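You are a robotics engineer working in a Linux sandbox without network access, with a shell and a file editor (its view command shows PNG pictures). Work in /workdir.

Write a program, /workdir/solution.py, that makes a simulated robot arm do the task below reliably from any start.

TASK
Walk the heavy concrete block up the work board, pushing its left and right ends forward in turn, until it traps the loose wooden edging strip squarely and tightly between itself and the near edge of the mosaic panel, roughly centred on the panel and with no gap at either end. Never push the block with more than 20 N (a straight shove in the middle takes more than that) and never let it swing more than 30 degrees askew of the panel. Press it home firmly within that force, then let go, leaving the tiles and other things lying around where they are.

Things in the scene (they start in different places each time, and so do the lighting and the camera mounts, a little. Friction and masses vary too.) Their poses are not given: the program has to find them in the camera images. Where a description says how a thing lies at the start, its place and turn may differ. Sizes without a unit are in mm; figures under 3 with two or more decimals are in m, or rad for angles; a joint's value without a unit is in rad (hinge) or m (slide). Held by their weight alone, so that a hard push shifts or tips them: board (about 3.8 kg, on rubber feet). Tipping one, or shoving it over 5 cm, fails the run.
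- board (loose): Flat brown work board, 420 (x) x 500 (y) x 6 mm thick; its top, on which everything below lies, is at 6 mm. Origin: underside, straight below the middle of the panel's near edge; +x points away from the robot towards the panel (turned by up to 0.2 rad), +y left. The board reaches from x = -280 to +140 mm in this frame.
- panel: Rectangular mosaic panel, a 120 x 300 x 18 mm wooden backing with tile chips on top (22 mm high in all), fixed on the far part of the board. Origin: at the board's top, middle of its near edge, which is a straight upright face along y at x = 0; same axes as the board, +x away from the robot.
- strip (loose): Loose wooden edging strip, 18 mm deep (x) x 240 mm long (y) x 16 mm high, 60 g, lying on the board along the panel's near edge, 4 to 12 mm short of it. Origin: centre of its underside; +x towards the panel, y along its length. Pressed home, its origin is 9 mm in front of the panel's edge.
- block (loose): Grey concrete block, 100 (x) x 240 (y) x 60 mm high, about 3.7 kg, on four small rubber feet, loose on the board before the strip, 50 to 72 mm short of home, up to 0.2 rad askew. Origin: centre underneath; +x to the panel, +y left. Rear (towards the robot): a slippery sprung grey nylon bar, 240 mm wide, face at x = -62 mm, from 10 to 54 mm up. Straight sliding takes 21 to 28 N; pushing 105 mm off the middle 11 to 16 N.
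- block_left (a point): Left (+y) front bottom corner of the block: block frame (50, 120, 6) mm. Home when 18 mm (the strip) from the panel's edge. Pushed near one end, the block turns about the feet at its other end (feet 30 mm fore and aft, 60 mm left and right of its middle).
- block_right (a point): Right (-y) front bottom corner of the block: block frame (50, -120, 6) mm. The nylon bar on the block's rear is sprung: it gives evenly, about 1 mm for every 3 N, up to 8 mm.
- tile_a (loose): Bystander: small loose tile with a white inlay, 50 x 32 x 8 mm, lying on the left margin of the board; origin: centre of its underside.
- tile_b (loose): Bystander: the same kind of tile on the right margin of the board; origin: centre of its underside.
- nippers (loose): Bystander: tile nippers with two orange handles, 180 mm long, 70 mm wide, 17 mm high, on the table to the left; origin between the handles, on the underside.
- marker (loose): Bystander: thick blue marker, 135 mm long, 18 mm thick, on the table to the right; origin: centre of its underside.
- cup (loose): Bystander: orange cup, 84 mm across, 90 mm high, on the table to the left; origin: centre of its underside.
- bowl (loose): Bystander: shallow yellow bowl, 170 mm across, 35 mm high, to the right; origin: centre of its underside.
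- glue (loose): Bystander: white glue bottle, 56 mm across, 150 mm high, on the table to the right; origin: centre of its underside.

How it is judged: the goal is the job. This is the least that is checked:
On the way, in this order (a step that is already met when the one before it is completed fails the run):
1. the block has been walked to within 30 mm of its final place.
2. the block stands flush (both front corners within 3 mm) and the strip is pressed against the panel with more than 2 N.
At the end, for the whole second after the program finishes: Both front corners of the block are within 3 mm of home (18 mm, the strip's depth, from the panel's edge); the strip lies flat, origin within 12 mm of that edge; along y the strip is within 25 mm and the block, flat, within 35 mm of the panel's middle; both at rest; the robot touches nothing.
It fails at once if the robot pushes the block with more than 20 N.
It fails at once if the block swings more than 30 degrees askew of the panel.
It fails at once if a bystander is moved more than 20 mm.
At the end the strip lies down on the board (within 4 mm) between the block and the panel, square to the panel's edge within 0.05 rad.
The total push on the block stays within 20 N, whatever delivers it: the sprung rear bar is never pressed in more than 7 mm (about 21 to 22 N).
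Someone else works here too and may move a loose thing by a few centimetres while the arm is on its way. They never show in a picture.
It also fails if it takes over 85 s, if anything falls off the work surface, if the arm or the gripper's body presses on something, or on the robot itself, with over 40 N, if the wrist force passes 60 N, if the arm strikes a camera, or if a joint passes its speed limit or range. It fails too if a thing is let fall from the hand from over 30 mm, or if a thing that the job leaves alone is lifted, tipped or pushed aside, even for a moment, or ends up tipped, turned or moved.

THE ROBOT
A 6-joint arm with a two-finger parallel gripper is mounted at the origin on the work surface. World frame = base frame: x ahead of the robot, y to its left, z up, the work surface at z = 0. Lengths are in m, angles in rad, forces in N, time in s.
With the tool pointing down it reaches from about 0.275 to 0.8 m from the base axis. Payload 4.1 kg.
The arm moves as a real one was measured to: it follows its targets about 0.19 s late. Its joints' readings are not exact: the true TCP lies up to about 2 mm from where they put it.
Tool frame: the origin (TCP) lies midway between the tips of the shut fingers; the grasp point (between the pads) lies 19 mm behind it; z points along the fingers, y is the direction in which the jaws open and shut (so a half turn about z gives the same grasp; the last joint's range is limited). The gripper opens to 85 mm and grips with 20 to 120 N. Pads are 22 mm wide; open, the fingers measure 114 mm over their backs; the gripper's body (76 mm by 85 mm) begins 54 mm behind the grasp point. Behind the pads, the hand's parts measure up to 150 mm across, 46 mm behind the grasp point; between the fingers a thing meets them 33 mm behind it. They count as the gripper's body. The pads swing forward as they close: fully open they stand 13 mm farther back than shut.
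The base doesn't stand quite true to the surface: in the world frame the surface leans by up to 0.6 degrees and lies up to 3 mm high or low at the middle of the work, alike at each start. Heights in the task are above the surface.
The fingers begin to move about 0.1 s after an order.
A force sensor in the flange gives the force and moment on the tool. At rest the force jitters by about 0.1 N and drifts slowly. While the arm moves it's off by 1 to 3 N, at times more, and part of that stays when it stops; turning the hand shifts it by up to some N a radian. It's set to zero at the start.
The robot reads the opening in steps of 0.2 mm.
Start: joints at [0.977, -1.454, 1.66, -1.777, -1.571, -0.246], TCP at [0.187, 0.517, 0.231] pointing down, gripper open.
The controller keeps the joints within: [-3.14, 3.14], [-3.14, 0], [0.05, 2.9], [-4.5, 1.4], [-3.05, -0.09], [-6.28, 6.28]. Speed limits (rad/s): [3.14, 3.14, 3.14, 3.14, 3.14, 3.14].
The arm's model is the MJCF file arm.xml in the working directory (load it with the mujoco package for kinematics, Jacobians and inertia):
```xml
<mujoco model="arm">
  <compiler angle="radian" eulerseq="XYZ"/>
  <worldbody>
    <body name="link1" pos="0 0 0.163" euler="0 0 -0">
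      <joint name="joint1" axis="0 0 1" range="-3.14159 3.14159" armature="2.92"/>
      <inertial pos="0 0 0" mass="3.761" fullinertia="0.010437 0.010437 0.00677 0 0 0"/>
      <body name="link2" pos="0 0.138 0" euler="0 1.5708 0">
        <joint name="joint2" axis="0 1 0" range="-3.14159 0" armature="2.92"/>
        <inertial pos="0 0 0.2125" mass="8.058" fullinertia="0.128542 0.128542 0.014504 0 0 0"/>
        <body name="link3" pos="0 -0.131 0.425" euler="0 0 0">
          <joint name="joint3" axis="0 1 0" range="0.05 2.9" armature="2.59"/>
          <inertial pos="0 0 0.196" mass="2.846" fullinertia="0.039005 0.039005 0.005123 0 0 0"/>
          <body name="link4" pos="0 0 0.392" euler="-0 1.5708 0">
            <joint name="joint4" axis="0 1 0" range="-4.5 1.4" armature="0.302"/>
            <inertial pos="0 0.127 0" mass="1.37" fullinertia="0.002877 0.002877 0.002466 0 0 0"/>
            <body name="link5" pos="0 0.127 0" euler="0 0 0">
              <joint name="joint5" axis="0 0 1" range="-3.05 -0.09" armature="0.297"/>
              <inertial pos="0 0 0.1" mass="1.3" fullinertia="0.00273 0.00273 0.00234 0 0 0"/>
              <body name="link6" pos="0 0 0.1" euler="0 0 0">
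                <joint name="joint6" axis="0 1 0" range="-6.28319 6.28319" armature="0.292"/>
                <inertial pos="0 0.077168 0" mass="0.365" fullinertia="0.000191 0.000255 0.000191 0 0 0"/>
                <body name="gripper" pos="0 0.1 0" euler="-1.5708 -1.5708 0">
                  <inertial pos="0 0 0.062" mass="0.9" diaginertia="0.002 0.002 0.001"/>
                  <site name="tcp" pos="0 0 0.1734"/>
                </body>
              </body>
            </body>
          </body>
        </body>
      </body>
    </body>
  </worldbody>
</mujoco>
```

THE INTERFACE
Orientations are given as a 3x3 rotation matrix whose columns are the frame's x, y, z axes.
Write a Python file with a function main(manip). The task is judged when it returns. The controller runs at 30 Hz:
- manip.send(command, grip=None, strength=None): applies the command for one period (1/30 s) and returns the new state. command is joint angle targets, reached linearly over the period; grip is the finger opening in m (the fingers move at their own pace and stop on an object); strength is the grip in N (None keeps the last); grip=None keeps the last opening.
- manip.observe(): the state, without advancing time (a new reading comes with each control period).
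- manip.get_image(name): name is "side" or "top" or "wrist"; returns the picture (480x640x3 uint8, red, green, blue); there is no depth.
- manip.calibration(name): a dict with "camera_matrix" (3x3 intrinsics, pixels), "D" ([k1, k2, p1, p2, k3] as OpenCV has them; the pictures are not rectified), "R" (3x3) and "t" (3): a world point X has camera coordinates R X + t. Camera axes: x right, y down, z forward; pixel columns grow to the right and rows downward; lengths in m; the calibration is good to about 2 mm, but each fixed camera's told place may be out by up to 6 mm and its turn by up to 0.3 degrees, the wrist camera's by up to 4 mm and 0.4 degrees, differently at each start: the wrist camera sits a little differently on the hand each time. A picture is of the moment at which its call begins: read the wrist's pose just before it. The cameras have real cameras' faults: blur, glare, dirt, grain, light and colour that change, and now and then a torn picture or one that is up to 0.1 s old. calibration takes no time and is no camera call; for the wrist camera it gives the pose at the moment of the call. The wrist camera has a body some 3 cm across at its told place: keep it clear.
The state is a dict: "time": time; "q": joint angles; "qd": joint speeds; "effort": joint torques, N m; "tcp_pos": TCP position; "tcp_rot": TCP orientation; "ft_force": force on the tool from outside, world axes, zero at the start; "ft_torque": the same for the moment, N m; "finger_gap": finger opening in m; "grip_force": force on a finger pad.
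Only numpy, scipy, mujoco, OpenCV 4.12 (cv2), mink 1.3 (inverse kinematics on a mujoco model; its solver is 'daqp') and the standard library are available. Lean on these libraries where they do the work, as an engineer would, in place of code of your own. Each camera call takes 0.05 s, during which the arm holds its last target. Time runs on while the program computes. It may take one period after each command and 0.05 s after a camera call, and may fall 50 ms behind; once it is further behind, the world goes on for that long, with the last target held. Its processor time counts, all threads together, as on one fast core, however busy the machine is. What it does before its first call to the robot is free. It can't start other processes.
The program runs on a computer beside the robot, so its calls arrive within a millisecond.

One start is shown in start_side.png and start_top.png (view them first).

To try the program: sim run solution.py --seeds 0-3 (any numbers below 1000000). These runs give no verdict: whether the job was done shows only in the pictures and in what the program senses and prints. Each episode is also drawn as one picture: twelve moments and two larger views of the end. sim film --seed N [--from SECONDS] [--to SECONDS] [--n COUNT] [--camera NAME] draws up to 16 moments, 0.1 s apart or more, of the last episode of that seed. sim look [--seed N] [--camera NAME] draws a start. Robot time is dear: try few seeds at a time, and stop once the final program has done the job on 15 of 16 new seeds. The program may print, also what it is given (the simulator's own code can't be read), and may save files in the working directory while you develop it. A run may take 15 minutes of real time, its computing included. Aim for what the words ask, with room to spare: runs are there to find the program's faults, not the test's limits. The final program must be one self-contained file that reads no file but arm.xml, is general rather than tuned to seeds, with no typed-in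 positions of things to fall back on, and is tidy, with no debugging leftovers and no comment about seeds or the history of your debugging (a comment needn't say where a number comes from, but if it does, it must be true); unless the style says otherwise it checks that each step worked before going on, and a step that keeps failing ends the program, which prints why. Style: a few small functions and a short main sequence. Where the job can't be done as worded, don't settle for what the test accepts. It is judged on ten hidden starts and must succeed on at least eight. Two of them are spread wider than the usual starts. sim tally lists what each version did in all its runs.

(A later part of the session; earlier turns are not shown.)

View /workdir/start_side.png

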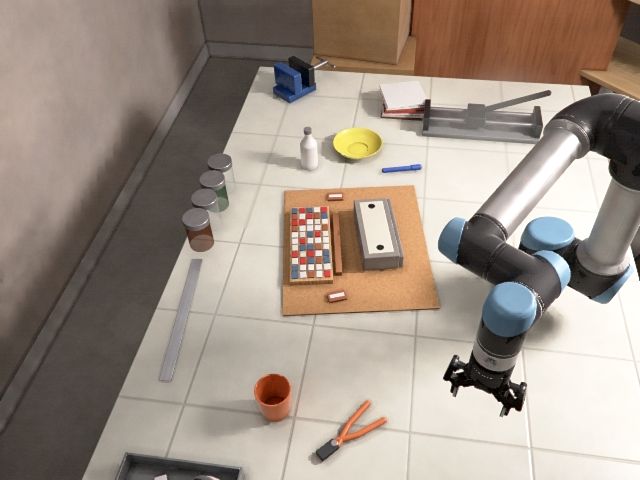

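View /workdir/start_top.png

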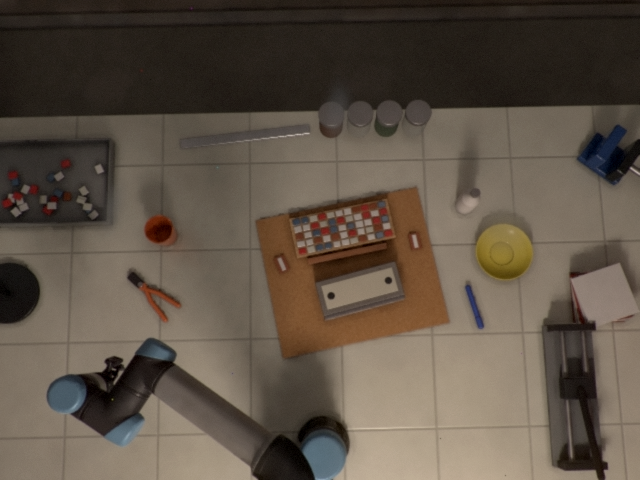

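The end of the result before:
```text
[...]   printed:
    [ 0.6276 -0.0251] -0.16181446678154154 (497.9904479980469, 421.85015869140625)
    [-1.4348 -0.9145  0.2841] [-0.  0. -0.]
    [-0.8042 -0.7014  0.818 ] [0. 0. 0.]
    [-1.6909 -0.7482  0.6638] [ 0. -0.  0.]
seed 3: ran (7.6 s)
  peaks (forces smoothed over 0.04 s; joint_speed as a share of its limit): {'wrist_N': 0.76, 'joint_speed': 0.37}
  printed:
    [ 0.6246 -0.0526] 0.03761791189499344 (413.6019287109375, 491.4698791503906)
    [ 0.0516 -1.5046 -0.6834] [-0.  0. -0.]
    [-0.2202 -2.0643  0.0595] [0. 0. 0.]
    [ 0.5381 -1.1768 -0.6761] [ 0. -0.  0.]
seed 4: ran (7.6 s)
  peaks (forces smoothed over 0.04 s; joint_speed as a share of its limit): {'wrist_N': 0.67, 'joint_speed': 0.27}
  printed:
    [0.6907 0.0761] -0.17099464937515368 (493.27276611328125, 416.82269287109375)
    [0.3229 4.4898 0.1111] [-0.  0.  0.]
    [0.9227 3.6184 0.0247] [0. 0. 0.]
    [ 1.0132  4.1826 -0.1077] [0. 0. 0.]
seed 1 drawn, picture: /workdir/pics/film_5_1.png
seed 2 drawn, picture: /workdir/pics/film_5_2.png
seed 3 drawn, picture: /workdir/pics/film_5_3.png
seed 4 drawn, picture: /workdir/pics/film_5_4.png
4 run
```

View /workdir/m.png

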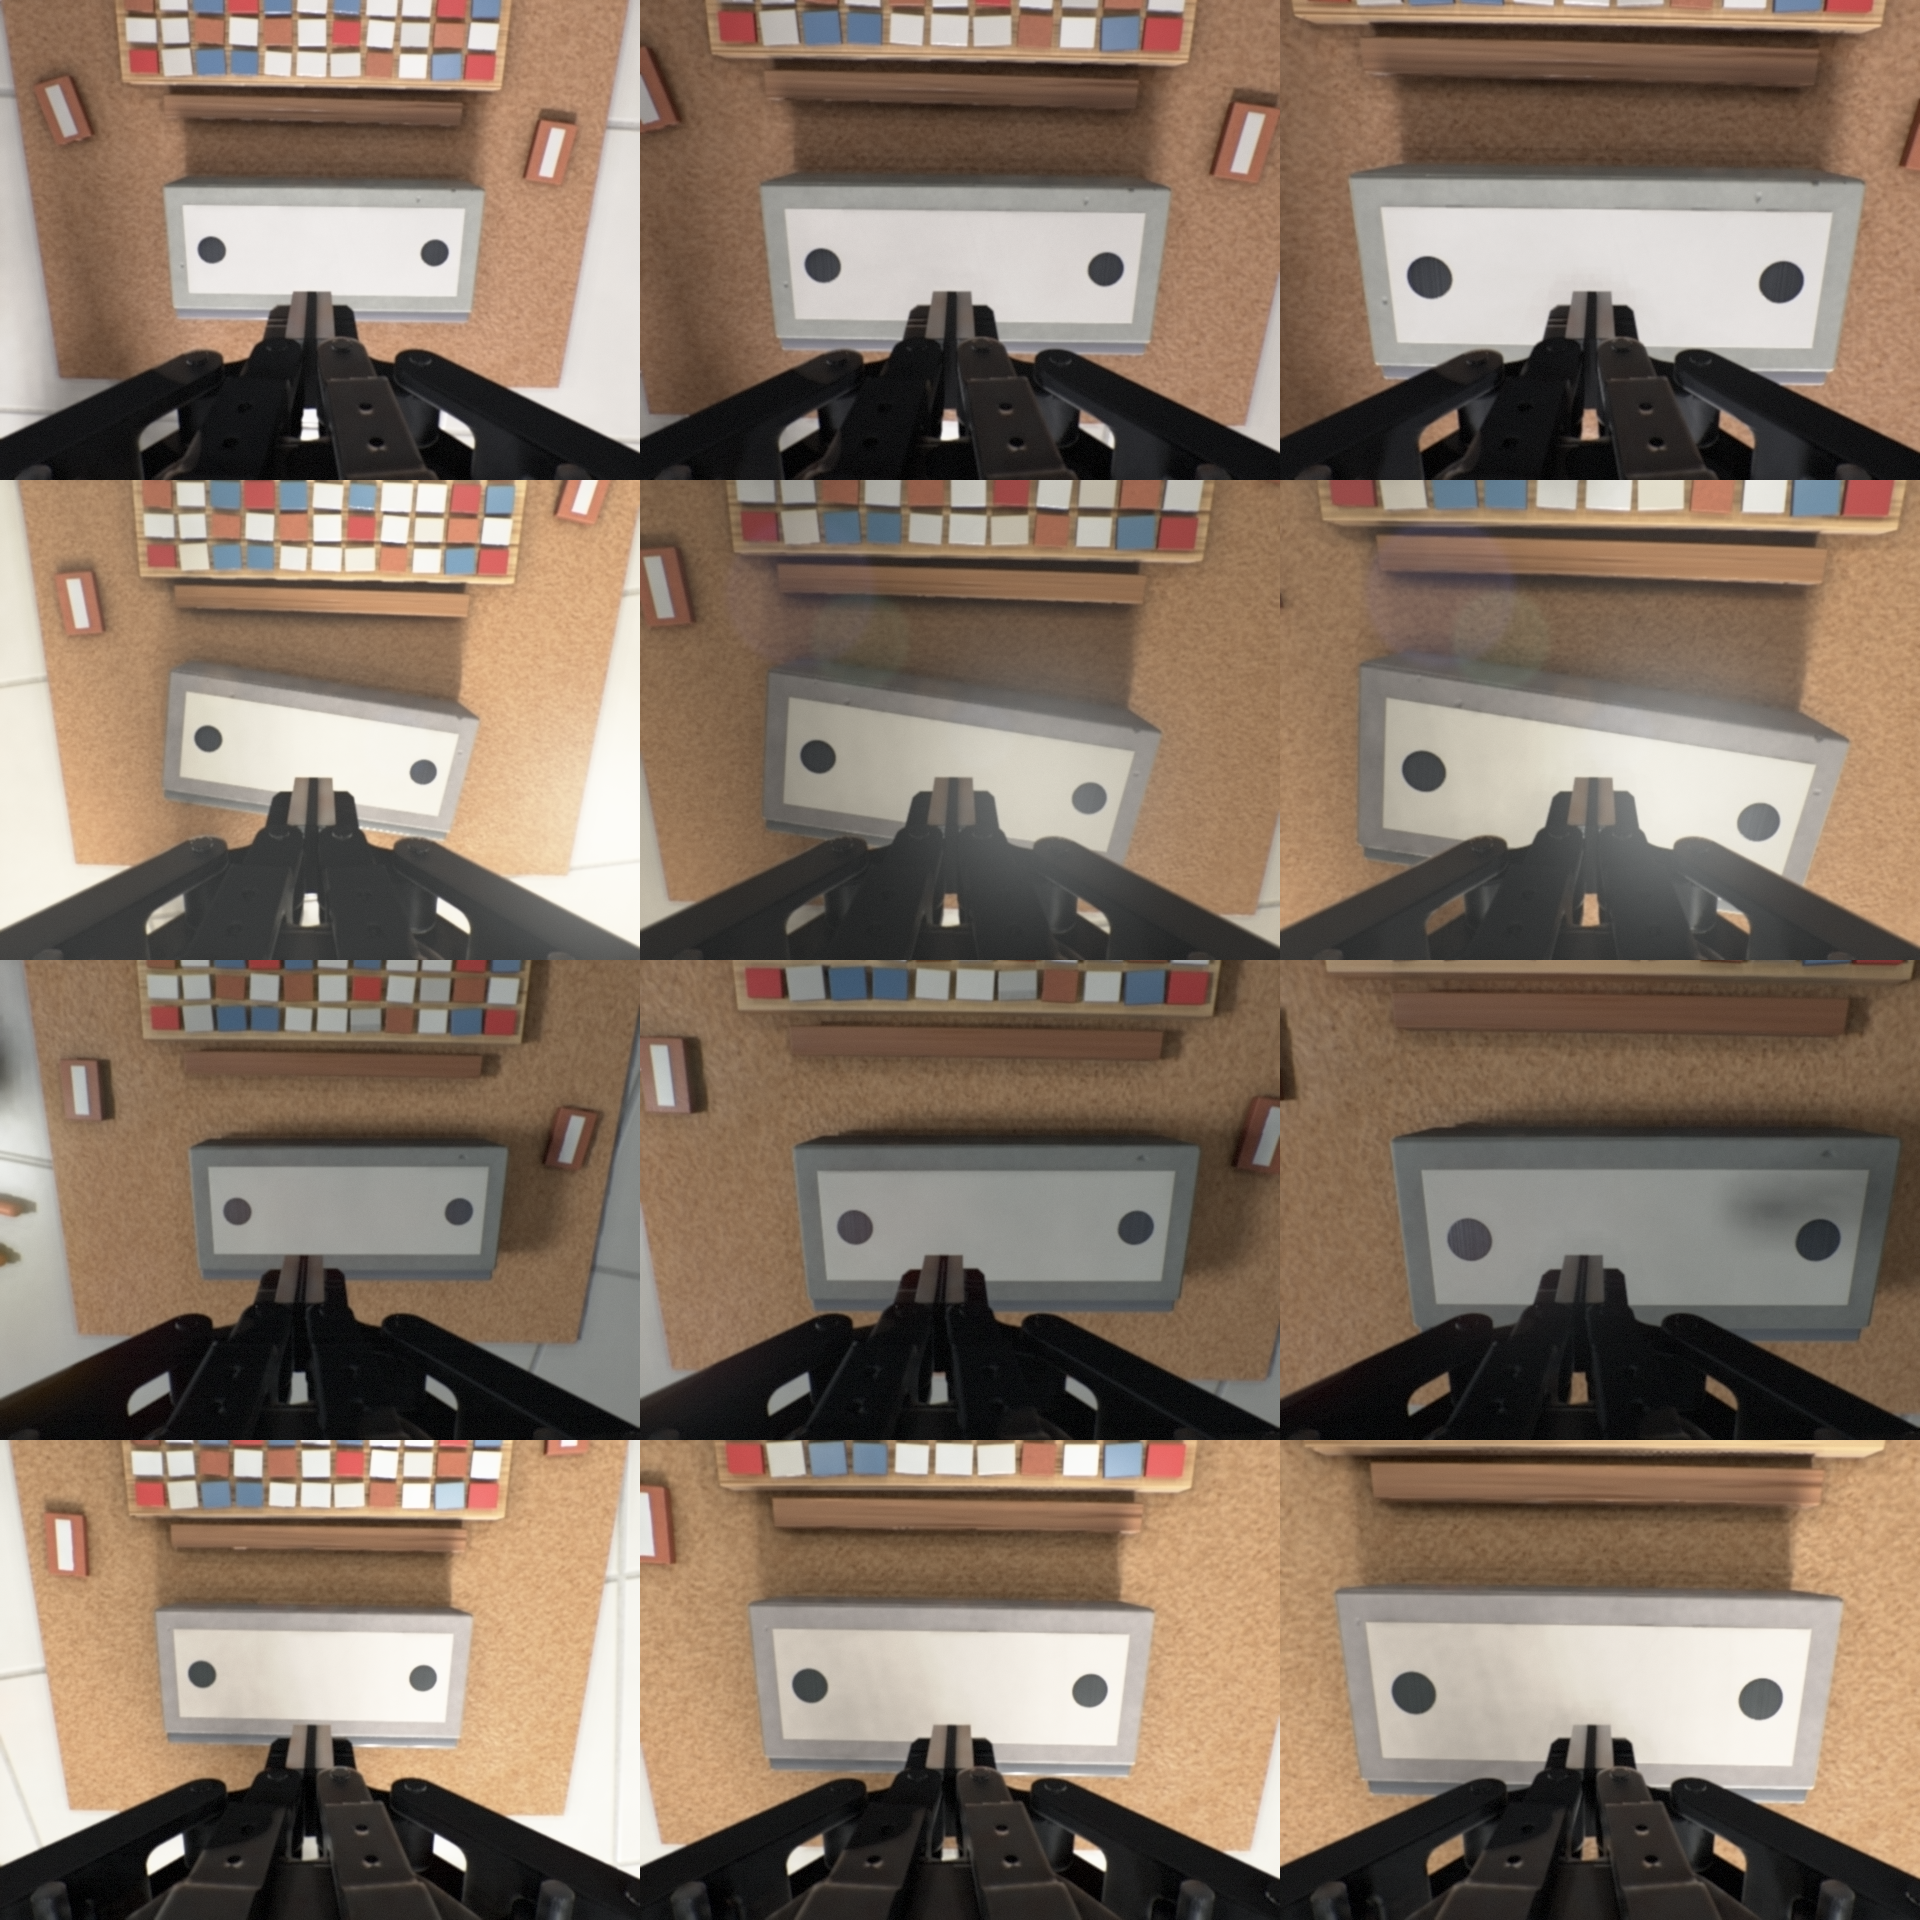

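```bash
cd /workdir; cat > rect.py <<'E'
exec(open('base.py').read())
import glob,pickle
def rectify(im,cal,pose,z,xs,ys):
    X,Y=np.meshgrid(xs,ys,indexing='ij'); P=np.stack([X,Y],-1)@rot2(pose[2]).T+pose[:2]
    P=np.dstack([P,np.full(X.shape,z)])@cal['R'].T+cal['t']; n=P[...,:2]/P[...,2:]; r=(n**2).sum(-1,keepdims=True)
    D=cal['D'];K=cal['camera_matrix']; p=(n*(1+D[0]*r+D[1]*r*r)*[K[0,0],K[1,1]]+K[:2,2]).astype(np.float32)
    return cv2.remap(im,p,None,cv2.INTER_LINEAR)
if __name__=='__main__':
  rows=[]
  for f in sorted(glob.glob('d/p_*')):
    o,yaw,out=pickle.load(open(f,'rb'))
    n,cal,im,st=out[1]
    a=rectify(im,cal,np.r_[o,yaw],.024,np.arange(.07,-.06,-.0005),np.arange(.2,-.2,-.0005))
    b=rectify(im,cal,np.r_[o,yaw],.066,np.arange(-.07,-.2,-.0005),np.arange(.2,-.2,-.0005))
    rows.append(np.hstack([a,b]))
    for n,cal,im,st in out[1:4]:
        r=rectify(im,cal,np.r_[o,yaw],.066,np.arange(-.07,-.2,-.0005),np.arange(.2,-.2,-.0005))
        g=cv2.cvtColor(r,cv2.COLOR_RGB2GRAY); 
        c=cv2.HoughCircles(cv2.GaussianBlur(g,(0,0),1.5),cv2.HOUGH_GRADIENT_ALT,1,50,param1=60,param2=.8,minRadius=16,maxRadius=28)[0]
        c=c[np.argsort(c[:,0])]
        print(np.round(c.ravel()/2,1), np.linalg.norm(c[0,:2]-c[-1,:2])/2)
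  cv2.imwrite('m.png',np.vstack(rows)[...,::-1])
E
python rect.py
```

View /workdir/m.png

```text
[121.   57.5  10.7 291.   60.   10.6] 170.01839
[121.5  56.5  10.8 291.   59.   10.7] 169.51843
[122.   56.   10.8 291.5  58.5  10.8] 169.51843
[118.   64.5  10.6 284.5  92.   10.5] 168.75574
[118.   64.   10.7 284.   91.   10.8] 168.18144
[118.5  63.   10.7 283.5  90.5  10.7] 167.27597
[140.5  59.   10.8 215.  115.    9.  309.5  59.   10.7] 169.0
[141.   58.   10.8 309.   58.   10.8] 168.0
[141.5  57.   10.9 183.5  80.5   9.3 309.   57.   10.8] 167.5
[114.5  45.5  10.5 281.5  48.   10.3] 167.0187
[115.   44.5  10.6 281.   47.5  10.4] 166.0271
[116.   44.   10.5 280.   46.5  10.4] 164.01906
```

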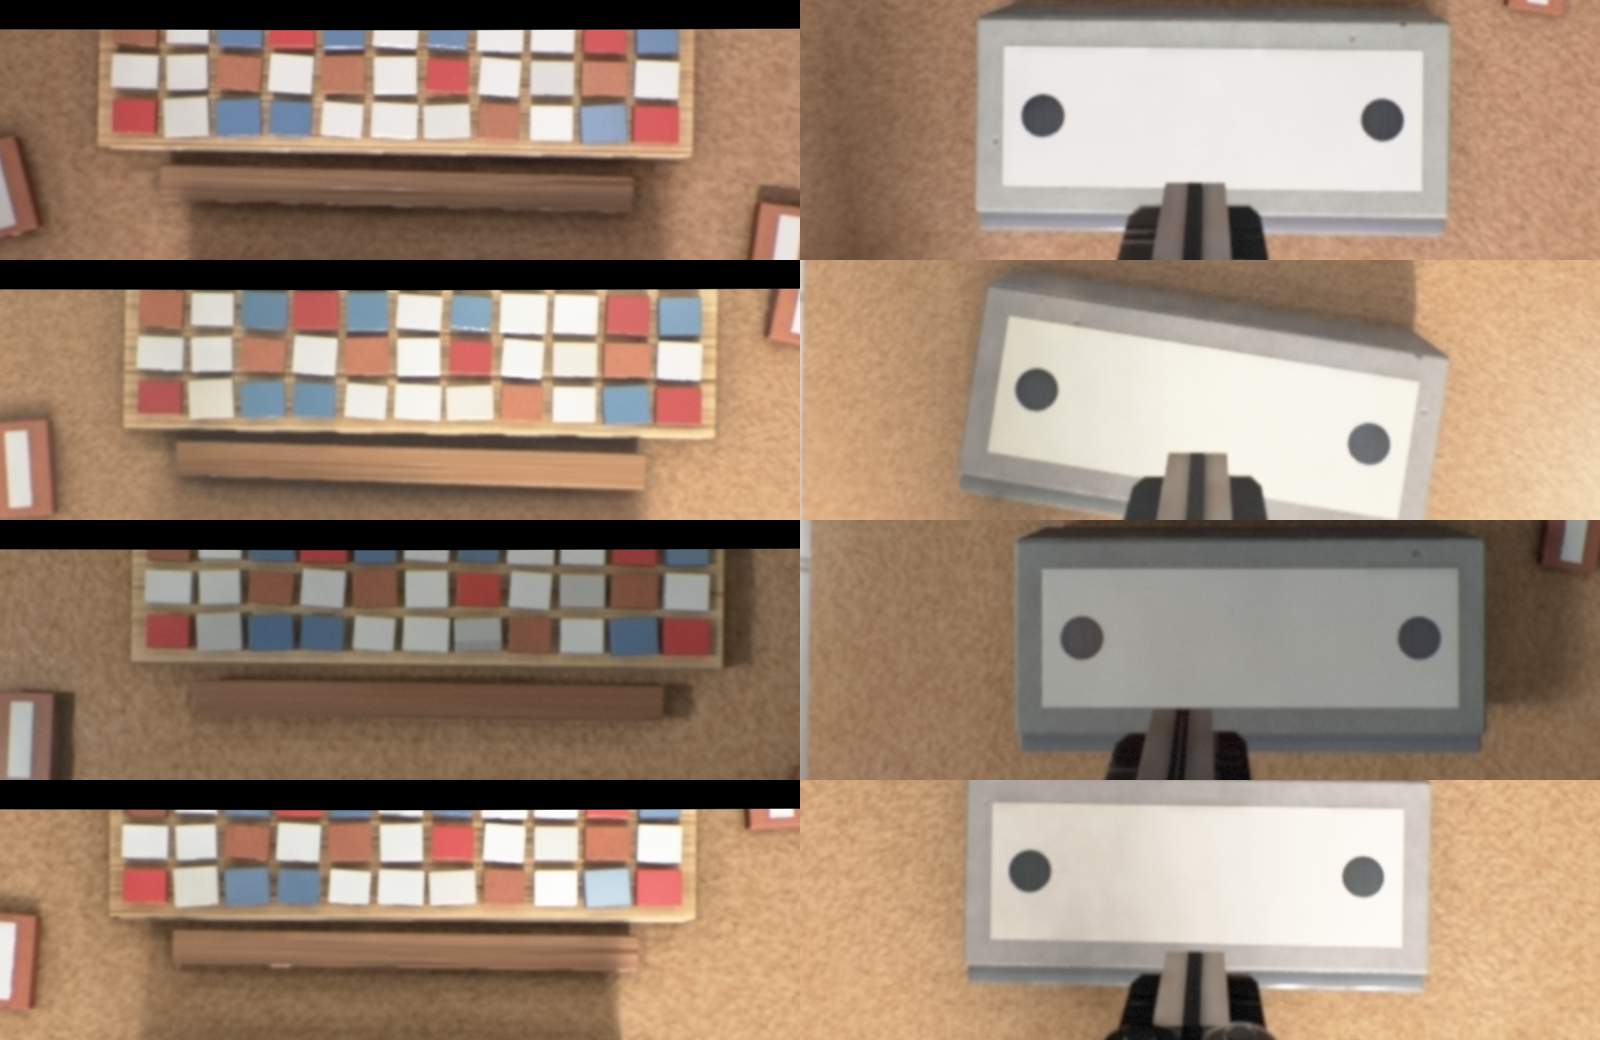

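```bash
cd /workdir; cat > t1.py <<'E'
from rect import *
np.set_printoptions(precision=2,suppress=True,linewidth=160)
rows=[]
for f in sorted(glob.glob('d/p_*')):
    o,yaw,out=pickle.load(open(f,'rb'))
    S=[];H=[]
    for n,cal,im,st in out[1:4]:
        r=rectify(im,cal,np.r_[o,yaw],.066,np.arange(-.07,-.2,-.00025),np.arange(.2,-.2,-.00025))
        g=cv2.cvtColor(r,cv2.COLOR_RGB2GRAY)
        t=np.full((129,129),255,np.uint8); cv2.circle(t,(64,64),43,0,-1); t=cv2.GaussianBlur(t,(0,0),3)
        c=cv2.matchTemplate(g,t,cv2.TM_CCOEFF_NORMED); P=[]
        for k in range(3):
            _,v,_,p=cv2.minMaxLoc(c); cv2.circle(c,p,100,-1,-1); P.append((*p,v))
        P=np.array(P); S.append(np.linalg.norm(P[0,:2]-P[1,:2])/4); H.append((-cal['R'].T@cal['t'])[2]-.066)
        tip=cv2.projectPoints((st['tcp_pos']+st['tcp_rot']@[.011,0,0])[None],cv2.Rodrigues(cal['R'])[0],cal['t'],cal['camera_matrix'],cal['D'])[0].ravel()
    a=np.polyfit(1/np.array(H),S,1); print(np.array(S),P[:,2],'S',a[1],'e',-a[0]/a[1]*1000,tip)
    rows.append(np.hstack([out[0][2],out[-1][2],out[-2][2]]))
cv2.imwrite('m.png',np.vstack(rows)[...,::-1])
E
python t1.py
```

View /workdir/m.png

```text
[169.76 169.76 169.51] [1.   1.   0.45] S 170.2216407022598 e 0.7686558886094342 [307.95 284.6 ]
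[168.47 167.98 167.19] [0.99 0.98 0.52] S 170.58186853554528 e 3.8382594905300085 [307.98 284.6 ]
[168.75 168.25 167.75] [0.99 0.94 0.63] S 170.35974934083464 e 3.000154093726316 [307.95 284.59]
[166.53 165.52 164.53] [0.99 0.99 0.47] S 169.74463666483342 e 6.021532783127449 [307.95 284.6 ]
```

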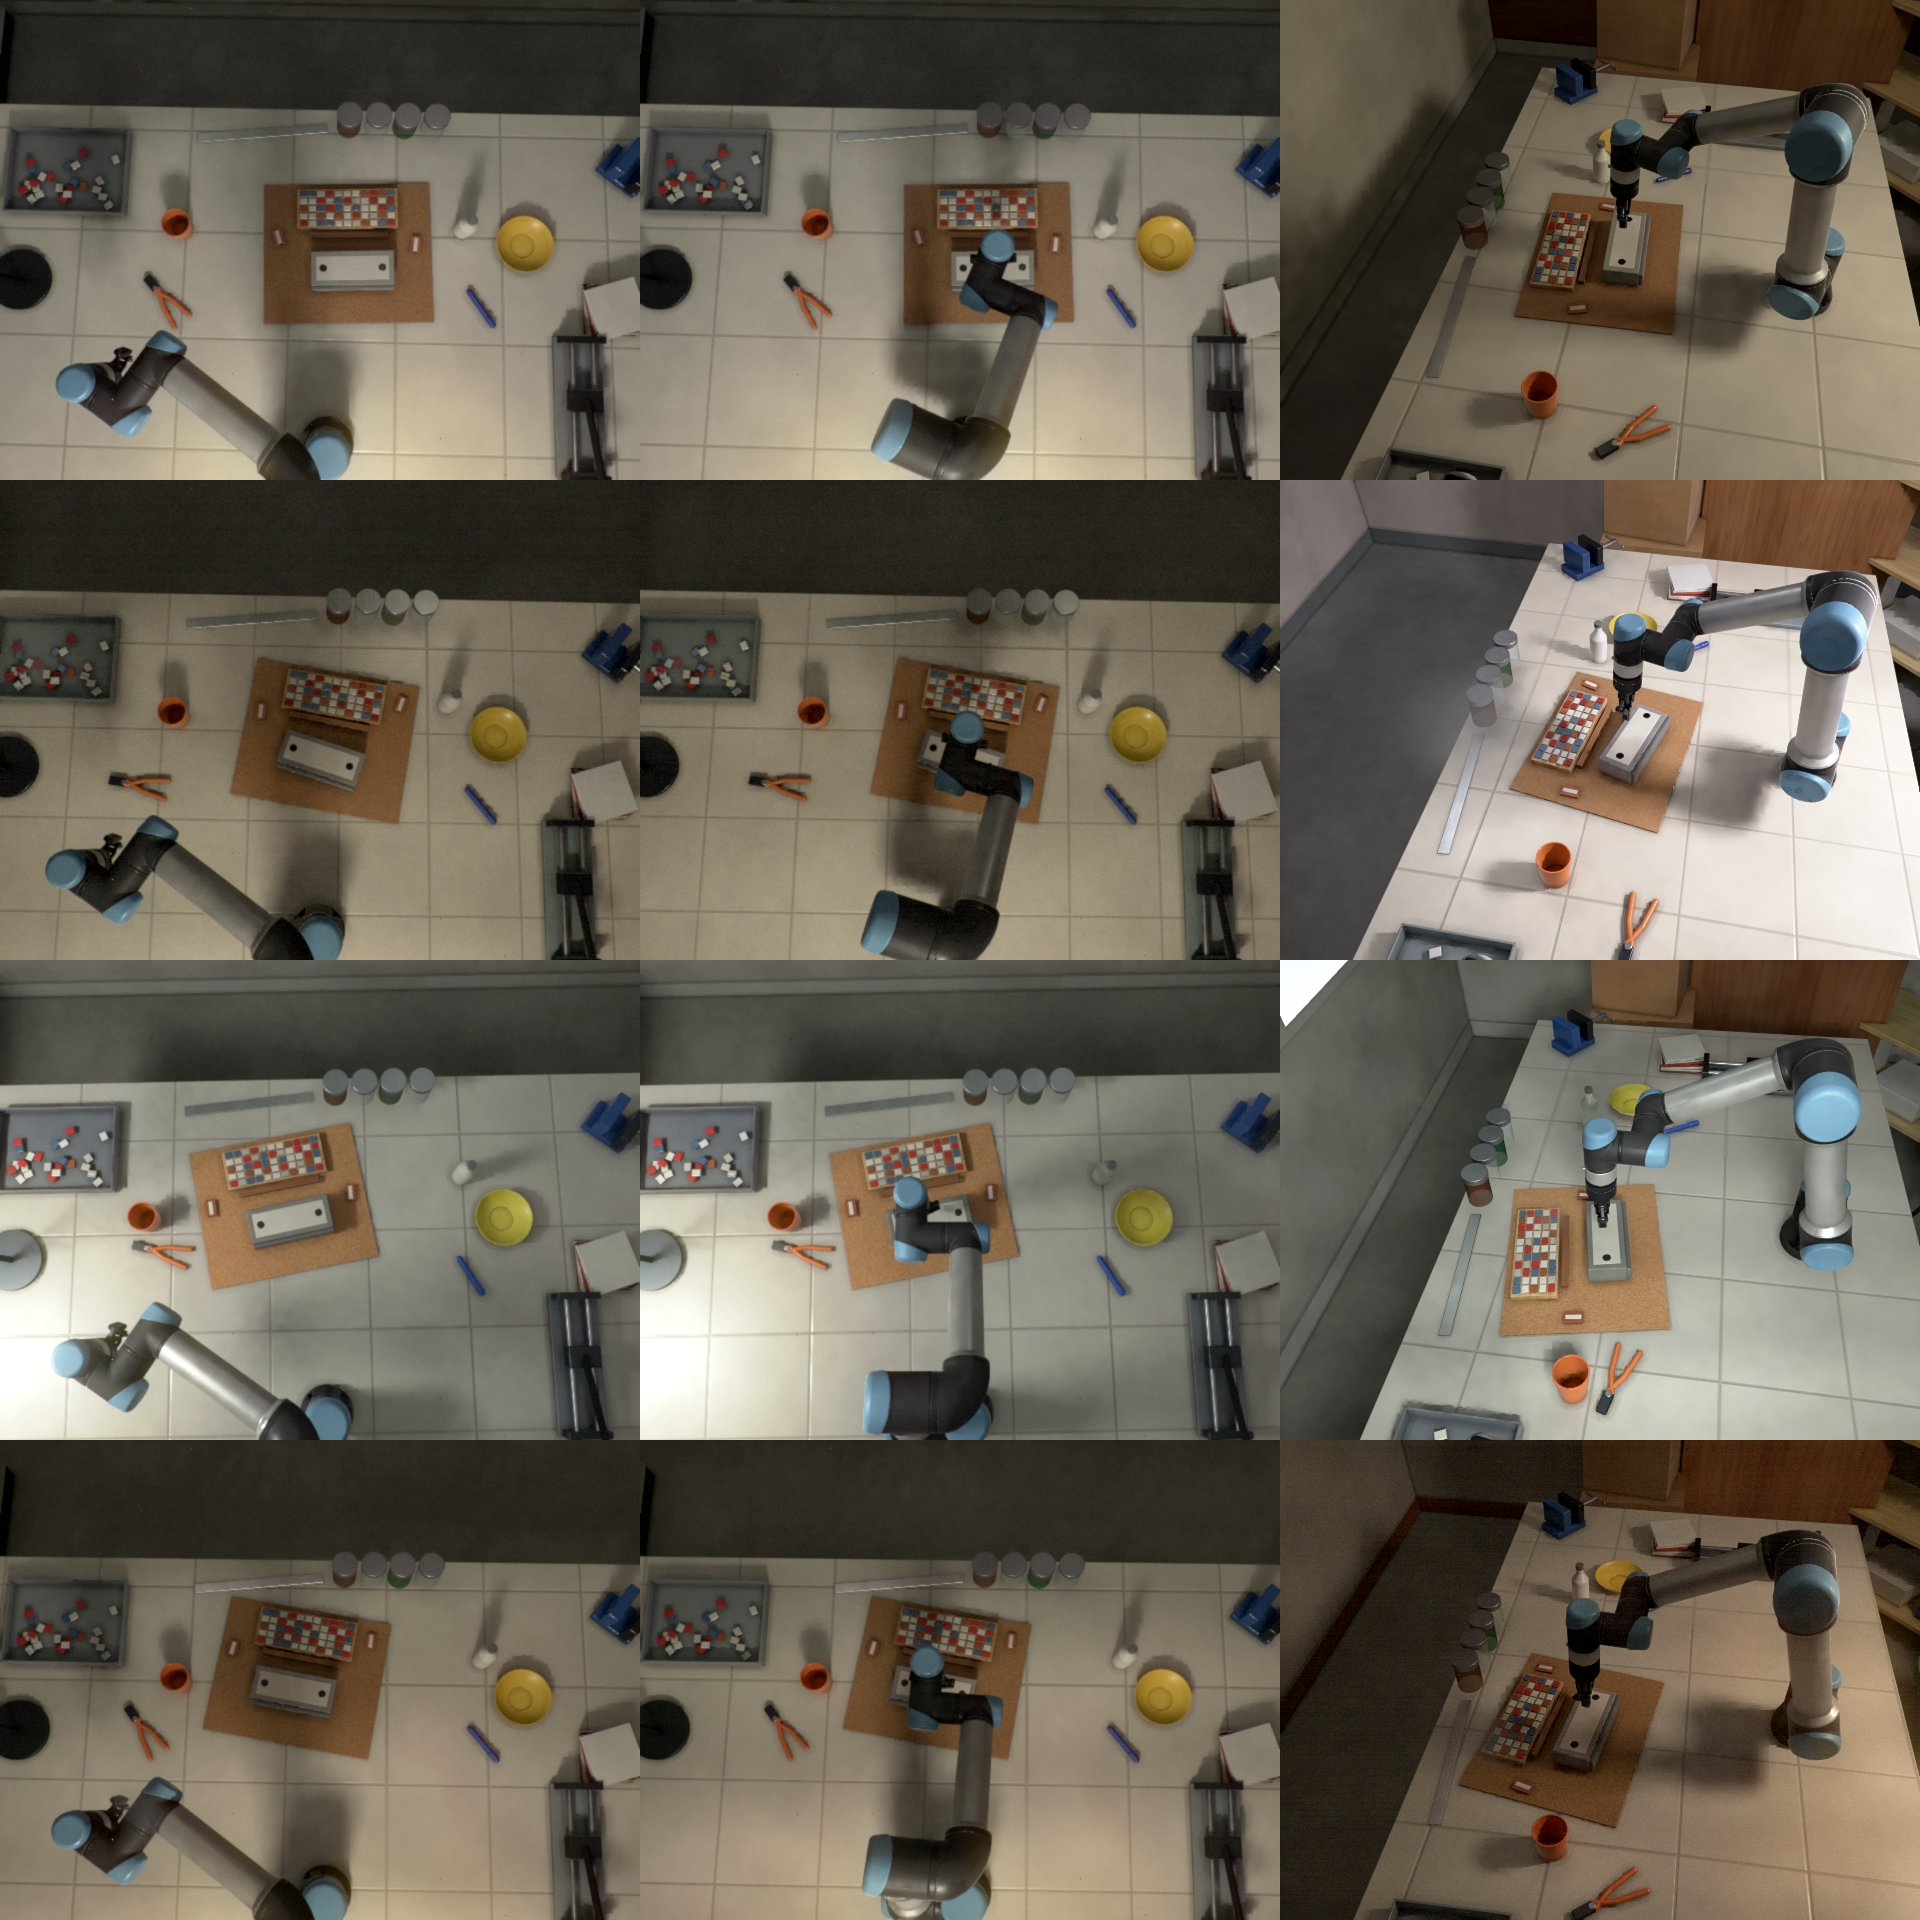

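```bash
cd /workdir; cat > solution.py <<'E'
"""Walk a concrete block up to a mosaic panel, one end at a time, and press it home.

The top camera finds the board; the wrist camera measures panel and block between
strokes. The shut fingers push the block's sprung rear bar under a force limit.
A pose is (x, y, yaw); the block's is kept in the panel's frame. Units: m, rad, N, s.
"""
import cv2
import mujoco
import numpy as np
from scipy.spatial.transform import Rotation

DT = 1 / 30

# The things. Heights are above the work surface.
BOARD_Z, STRIP_Z, BACKING_Z, CHIP_Z, BLOCK_Z = 0.006, 0.022, 0.024, 0.028, 0.066
STRIP_DEPTH = 0.018
BLOCK_FRONT, BLOCK_END, BAR_FACE = 0.050, 0.120, -0.062
PIVOT_Y = 0.058             # the block turns about this point between its far feet
DOT_SPACING, DOT_RADIUS = 0.170, 0.011
BAR_STIFFNESS = 3000.0
FINGER_HALF_WIDTH = 0.011

# The method.
LOOK_FROM = (-0.090, 0.0, 0.25)   # TCP in the panel's frame
PUSH_Y, PUSH_Z, CLEAR_Z = 0.111, 0.036, 0.095
STANDOFF = 0.016
PUSH_SPEED, PUSH_ACCEL = 0.028, 0.08
PRESS_FORCE = 17.5
TOUCH_FORCE = 4.0
WALKED_GAP, FLUSH_GAP = 0.016, 0.0015


class Failure(Exception):
    """A step did not work."""


# ---------------------------------------------------------------- plane geometry

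def turn(yaw):
    return np.array([[np.cos(yaw), -np.sin(yaw)], [np.sin(yaw), np.cos(yaw)]])


def place(pose, points):
    """Points of the frame `pose`, in its parent frame."""
    return np.asarray(points) @ turn(pose[2]).T + pose[:2]


def compose(pose, local):
    return np.r_[place(pose, local[:2]), pose[2] + local[2]]


def relative(pose, other):
    return np.r_[(other[:2] - pose[:2]) @ turn(pose[2]), other[2] - pose[2]]


def gap(block, side):
    """How far the left (+1) or right (-1) front corner is from home."""
    return -STRIP_DEPTH - place(block, (BLOCK_FRONT, side * BLOCK_END))[0]


def widest_gap(block):
    return max(gap(block, 1), gap(block, -1))


def swing(block, side, angle):
    """The block's pose after a push at one end has turned it by `angle`."""
    pivot = (0, -side * PIVOT_Y)
    yaw = block[2] - side * angle
    return np.r_[place(block, pivot) - turn(yaw) @ pivot, yaw]


def plan_stroke(block, side):
    """The block's poses until that corner is home or the block is askew enough.

    It may swing further towards the panel's middle than away, which steers it there.
    """
    limit = np.clip(0.28 + 10 * side * block[1], 0.10, 0.38)
    poses = [block]
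    while gap(poses[-1], side) > 0 and -side * poses[-1][2] < limit:
        poses.append(swing(poses[-1], side, 0.002))
    return poses


# ---------------------------------------------------------------- vision

def grid(xs, ys):
    return np.stack(np.meshgrid(xs, ys, indexing="ij"), axis=-1)


def rectify(image, cal, pose, z, points):
    """Sample the image at a grid of points of the frame `pose`, at height z."""
    world = np.dstack([place(pose, points), np.full(points.shape[:2], z)])
    seen = world @ np.transpose(cal["R"]) + cal["t"]
    ray = seen[..., :2] / seen[..., 2:]
    r2 = (ray ** 2).sum(axis=-1, keepdims=True)
    lens, matrix = cal["D"], np.asarray(cal["camera_matrix"])
    pixels = ray * (1 + lens[0] * r2 + lens[1] * r2 ** 2) * matrix.diagonal()[:2] + matrix[:2, 2]
    return cv2.remap(image, pixels.astype(np.float32), None, cv2.INTER_LINEAR,
                     borderMode=cv2.BORDER_REPLICATE)


def log_colours(image):
    return cv2.split(np.log(image.astype(np.float32) + 8))


def match(feature, cal, z, guess, pattern, extent, reach, yaws, cell):
    """The pose near `guess` at which pattern(x, y) fits a feature image best, and the fit."""
    spans = [np.arange(low, high, cell) for low, high in extent]
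    template = pattern(*np.meshgrid(*spans, indexing="ij")).astype(np.float32)
    area = grid(*[np.arange(low - reach, high + reach, cell) for low, high in extent])
    fits = []
    for yaw in yaws:
        frame = compose(guess, (0, 0, yaw))
        scores = cv2.matchTemplate(rectify(feature, cal, frame, z, area), template,
                                   cv2.TM_CCOEFF_NORMED)
        _, score, _, (col, row) = cv2.minMaxLoc(scores)
        fits.append((compose(frame, (row * cell - reach, col * cell - reach, 0)), score))
    return max(fits, key=lambda fit: fit[1])


def find_board(image, cal):
    """The panel's rough pose, from the brown board's outline, sought all over the arm's reach."""
    red, _, blue = log_colours(image)
    pose, score = match(red - blue, cal, BOARD_Z, np.zeros(3),
                        lambda x, y: (abs(x + 0.07) < 0.21) & (abs(y) < 0.25),
                        ((-0.32, 0.18), (-0.29, 0.29)), 0.9, np.arange(-0.4, 0.41, 0.04), 0.008)
    if score < 0.45:
        raise Failure("the board is not in the top picture")
    return pose


def find_block(image, cal, panel):
    """The block's pose from its two dots, and how much higher than told things seem to lie."""
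    cell, half = 0.0007, 22
    area = grid(np.arange(-0.23, -0.02, cell), np.arange(-0.18, 0.18, cell))
    view = rectify(cv2.cvtColor(image, cv2.COLOR_RGB2GRAY), cal, panel, BLOCK_Z, area)
    dot = np.full((2 * half + 1,) * 2, 255, np.uint8)
    cv2.circle(dot, (half, half), round(DOT_RADIUS / cell), 0, -1, cv2.LINE_AA)
    scores = cv2.matchTemplate(view, dot, cv2.TM_CCOEFF_NORMED)
    dots = []
    for _ in range(2):
        _, score, _, (col, row) = cv2.minMaxLoc(scores)
        if score < 0.7:
            raise Failure("the block's dots are not in the picture")
        dots.append(area[row + half, col + half])
        cv2.circle(scores, (col, row), 2 * half, -1, -1)
    right, left = place(panel, sorted(dots, key=lambda point: point[1]))
    scale = DOT_SPACING / np.linalg.norm(left - right)
    if abs(scale - 1) > 0.05:
        raise Failure("the dots found are not the block's")
    eye = -np.transpose(cal["R"]) @ cal["t"]
    centre = eye[:2] + scale * ((left + right) / 2 - eye[:2])
    yaw = np.arctan2(right[0] - left[0], left[1] - right[1])
    return np.r_[centre, yaw], (1 - scale) * (eye[2] - BLOCK_Z)


def chips(x, y):
    """The mosaic: chips of 18 x 22 mm on a 22 x 26 mm grid."""
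    on_row = (x > 0.005) & (abs((x - 0.005) % 0.022 - 0.011) < 0.009)
    return on_row & (abs(y) < 0.143) & (abs((y + 0.013) % 0.026 - 0.013) < 0.011)


def find_panel(image, cal, guess, rise):
    """The panel's pose: roughly from its chips, then exactly from its near edge."""
    _, green, blue = log_colours(image)
    pose, score = match(blue - green, cal, CHIP_Z + rise, guess, chips,
                        ((-0.015, 0.05), (-0.17, 0.17)), 0.05, np.arange(-0.08, 0.09, 0.02), 0.0015)
    if score < 0.45:
        raise Failure("the mosaic is not in the picture")
    xs, ys = np.arange(-0.006, 0.0045, 0.00025), np.arange(-0.14, 0.14, 0.001)
    view = rectify(green, cal, pose, BACKING_Z + rise, grid(xs, ys))
    steps = np.gradient(cv2.GaussianBlur(view, (0, 0), 3), axis=0)
    edge = np.c_[xs[steps.argmax(axis=0)], ys]
    dx, dy, x, y = cv2.fitLine(edge * 1000, cv2.DIST_L1, 0, 0.01, 0.001).ravel()
    slope = dx / dy
    offset = (x - slope * y) / 1000
    if np.median(abs(edge[:, 0] - offset - slope * ys)) > 0.001:
        raise Failure("the panel's edge is not clear")
    return compose(pose, (offset, 0, -np.arctan(slope)))


# ---------------------------------------------------------------- the arm

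class Arm:
    """Moves the shut fingers, pointing down, in the panel's frame."""

    def __init__(self, manip):
        self.manip = manip
        self.model = mujoco.MjModel.from_xml_path("arm.xml")
        self.data = mujoco.MjData(self.model)
        self.state = manip.observe()
        self.joints = np.array(self.state["q"])
        self.target = np.array(self.state["tcp_pos"])
        self.yaw = np.arctan2(self.state["tcp_rot"][1][0], self.state["tcp_rot"][0][0])
        self.panel = np.zeros(3)
        self.zero = np.zeros(3)

    def to_world(self, point):
        return np.r_[place(self.panel, point[:2]), point[2]]

    def to_panel(self, point):
        return np.r_[(point[:2] - self.panel[:2]) @ turn(self.panel[2]), point[2]]

    def position(self):
        return self.to_panel(np.asarray(self.state["tcp_pos"]))

    def force(self):
        """The force that the fingers exert."""
        force = self.zero - self.state["ft_force"]
        return np.r_[force[:2] @ turn(self.panel[2]), force[2]]

    def send(self, target, yaw):
        """Command a world position and a yaw for one period."""
        wanted = Rotation.from_euler("xz", (np.pi, yaw)).as_matrix()
        jacobian = np.zeros((6, 6))
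        for _ in range(2):
            self.data.qpos[:] = self.joints
            mujoco.mj_kinematics(self.model, self.data)
            mujoco.mj_comPos(self.model, self.data)
            mujoco.mj_jacSite(self.model, self.data, jacobian[:3], jacobian[3:], 0)
            twist = Rotation.from_matrix(wanted @ self.data.site_xmat[0].reshape(3, 3).T)
            error = np.r_[target - self.data.site_xpos[0], twist.as_rotvec()]
            self.joints = self.joints + np.linalg.solve(jacobian, error)
        self.target, self.yaw = target, yaw
        self.state = self.manip.send(self.joints, grip=0.0, strength=60)

    def move(self, point, speed=0.3, guard=np.inf):
        """Move smoothly in a line; stop if the fingers press down with more than `guard`."""
        start, yaw, way = self.target, self.yaw, self.to_world(point) - self.target
        steps = round((0.3 + np.linalg.norm(way) / speed + abs(self.panel[2] - yaw) / 2) / DT)
        for share in (1 - np.cos(np.linspace(0, np.pi, steps + 1)[1:])) / 2:
            self.send(start + share * way, yaw + share * (self.panel[2] - yaw))
            if -self.force()[2] > guard:
                raise Failure("something is under the fingers")

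    def settle(self):
        """Come to rest and zero the force there."""
        readings = []
        for _ in range(12):
            self.send(self.target, self.yaw)
            readings.append(self.state["ft_force"])
        self.zero = np.mean(readings[-4:], axis=0)


# ---------------------------------------------------------------- the steps

def retry(step, tries):
    for remaining in reversed(range(tries)):
        try:
            return step()
        except Failure:
            if not remaining:
                raise


def picture(arm, camera):
    cal = arm.manip.calibration(camera)
    return arm.manip.get_image(camera), cal


def measure(arm):
    image, cal = picture(arm, "wrist")
    block, rise = find_block(image, cal, arm.panel)
    return find_panel(image, cal, arm.panel, rise), block


def look(arm):
    """Rise above the work; update the panel's pose and return the block's."""
    x, y, z = arm.to_panel(arm.target)
    if z < CLEAR_Z - 0.001:
        arm.move((x, y, CLEAR_Z))
    arm.move(LOOK_FROM, speed=0.4)
    arm.settle()
    arm.panel, block = retry(lambda: measure(arm), 6)
    block = relative(arm.panel, block)
    print(f"{arm.state['time']:5.1f} s: gaps {gap(block, 1) * 1000:.1f} and "
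          f"{gap(block, -1) * 1000:.1f} mm, {block[1] * 1000:.1f} mm off centre, "
          f"{block[2]:.3f} rad askew")
    return block


def finger_spot(block, side):
    """Where the TCP is when the fingers touch one end of the bar."""
    return place(block, (BAR_FACE, side * PUSH_Y)) - (FINGER_HALF_WIDTH, 0)


def get_behind(arm, block, side):
    x, y = finger_spot(block, side) - (STANDOFF, 0)
    if arm.to_panel(arm.target)[2] > CLEAR_Z:
        arm.move((x, y, CLEAR_Z), speed=0.4)
        arm.move((x, y, PUSH_Z), speed=0.1, guard=10)
    else:
        arm.move((x, y, PUSH_Z))
    arm.settle()


def push(arm, poses, side):
    """Push one end along its arc; if that ends at home, press it there. Then back off.

    The arm lags, so where the block may stop, the target never leads the fingers by
    more than the bar's spring could take up within PRESS_FORCE.
    """
    path = np.array([finger_spot(pose, side) for pose in poses])
    travel = path[-1, 0] - path[0, 0]
    homing = gap(poses[-1], side) <= 0
    x, speed, touch, trail = arm.to_panel(arm.target)[0], 0.0, None, []
    for _ in range(round(9 / DT)):
        here, force = arm.position()[0], arm.force()[0]
        bar = here - force / BAR_STIFFNESS
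        if touch is None and force > TOUCH_FORCE:
            touch = bar
        if touch is None and here > path[0, 0] + 0.015:
            raise Failure("the fingers missed the bar")
        moved = 0.0 if touch is None else bar - touch
        trail.append(bar)
        stalled = force > PRESS_FORCE - 1 and len(trail) > 15 and bar - trail[-15] < 0.0003
        if stalled or (not homing and moved > travel - 0.003):
            break
        limit = bar + PRESS_FORCE / BAR_STIFFNESS
        if touch is not None and force < PRESS_FORCE - 0.5:
            free = travel - 0.003 - moved
            limit += np.clip(free, 0, 0.004)
        speed = min(speed + PUSH_ACCEL * DT, PUSH_SPEED)
        x = min(x + speed * DT, limit)
        y = np.interp(path[0, 0] + moved, *path.T)
        arm.send(arm.to_world((x, y, PUSH_Z)), arm.yaw)
    else:
        raise Failure("the block hardly moves within the force limit")
    print(f"{arm.state['time']:5.1f} s: side {side} travel {travel*1000:.1f} moved {moved*1000:.1f} force {force:.1f} touch {(touch-path[0,0])*1000:.1f}")
    arm.move((bar - STANDOFF, y, PUSH_Z), speed=0.15)


def stroke(arm, block, side):
    """Walk one end forward; return where the block should be then."""
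    poses = plan_stroke(block, side)
    get_behind(arm, block, side)
    push(arm, poses, side)
    return poses[-1]


def main(manip):
    arm = Arm(manip)
    try:
        arm.panel = retry(lambda: find_board(*picture(arm, "top")), 4)
        block = look(arm)
        while widest_gap(block) > WALKED_GAP:
            stroke(arm, block, max((1, -1), key=lambda side: len(plan_stroke(block, side))))
            block = look(arm)
        side = 1 if gap(block, 1) > gap(block, -1) else -1
        for side in (side, -side) * 2:
            block = stroke(arm, block, side)
        block = look(arm)
    except Failure as failure:
        print("stopped:", failure)
E
cat > dev.py <<'E'
import pickle, numpy as np, hashlib
src=open('solution.py').read(); S={}; exec(compile(src,'solution.py','exec'),S)
class W:
    def __init__(s,m): s.m=m; s.log=[]; s.pics=[]
    def observe(s): return s.m.observe()
    def calibration(s,n): return s.m.calibration(n)
    def get_image(s,n):
        c=s.m.calibration(n); t=s.m.observe()['time']; im=s.m.get_image(n); s.pics.append((n,t,c,im)); return im
    def send(s,q,**k):
        st=s.m.send(q,**k); s.log.append((np.array(q),st)); return st
def main(m):
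    w=W(m)
    try: S['main'](w)
    finally:
        name='d/r_%s.pkl'%str(int(abs(m.calibration('top')['t'][0])*1e7)); print(name)
        pickle.dump((w.log,w.pics),open(name,'wb'))
E
cat > t2.py <<'E'
import glob,pickle,time
from solution import *
import solution
np.set_printoptions(precision=4,suppress=True,linewidth=160)
om=solution.match
def mm(*a):
    t=time.process_time(); r=om(*a); print('   match',r,time.process_time()-t); return r
solution.match=mm
for f in sorted(glob.glob('d/p_*')):
    o,yaw,out=pickle.load(open(f,'rb'))
    g=find_board(out[0][2],out[0][1])
    n,cal,im,st=out[1]
    b,rise=find_block(im,cal,g); p=find_panel(im,cal,g,rise); r=relative(p,b); print(p,rise,r,gap(r,1),gap(r,-1))
E
python t2.py
```

```text
   match (array([ 0.6225, -0.0511,  0.04  ]), 0.6314931511878967) 0.1601769799999999
   match (array([ 0.6175, -0.0502,  0.02  ]), 0.7011018395423889) 0.0331616400000001
[ 0.6174 -0.0502  0.0213] 0.0002091837469711034 [-0.1214 -0.0108  0.0064] 0.054150160965024965 0.05262616932650342
   match (array([ 0.6321, -0.025 , -0.16  ]), 0.5982158184051514) 0.1591373599999999
   match (array([ 0.6092, -0.0305, -0.18  ]), 0.6909058690071106) 0.03328645000000008
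[ 0.6097 -0.0306 -0.18  ] -0.002198160665554659 [-0.1324  0.005  -0.1424] 0.04785395966310979 0.08191979060222818
   match (array([0.668 , 0.1477, 0.2   ]), 0.6456086039543152) 0.15527126000000013
   match (array([0.6629, 0.131 , 0.18  ]), 0.679153323173523) 0.032464629999999994
[0.6649 0.1313 0.1704] -0.0023837779878252375 [-0.1275 -0.0135  0.013 ] 0.061028002841530635 0.057903294017593795
   match (array([ 0.6894,  0.0792, -0.16  ]), 0.6281936764717102) 0.1579512299999999
   match (array([ 0.6913,  0.0753, -0.18  ]), 0.7444086670875549) 0.03039411000000003
[ 0.6908  0.0754 -0.1766] -0.006289897441967939 [-0.1185  0.0023 -0.0128] 0.04898278538311936 0.05205026587369403
```

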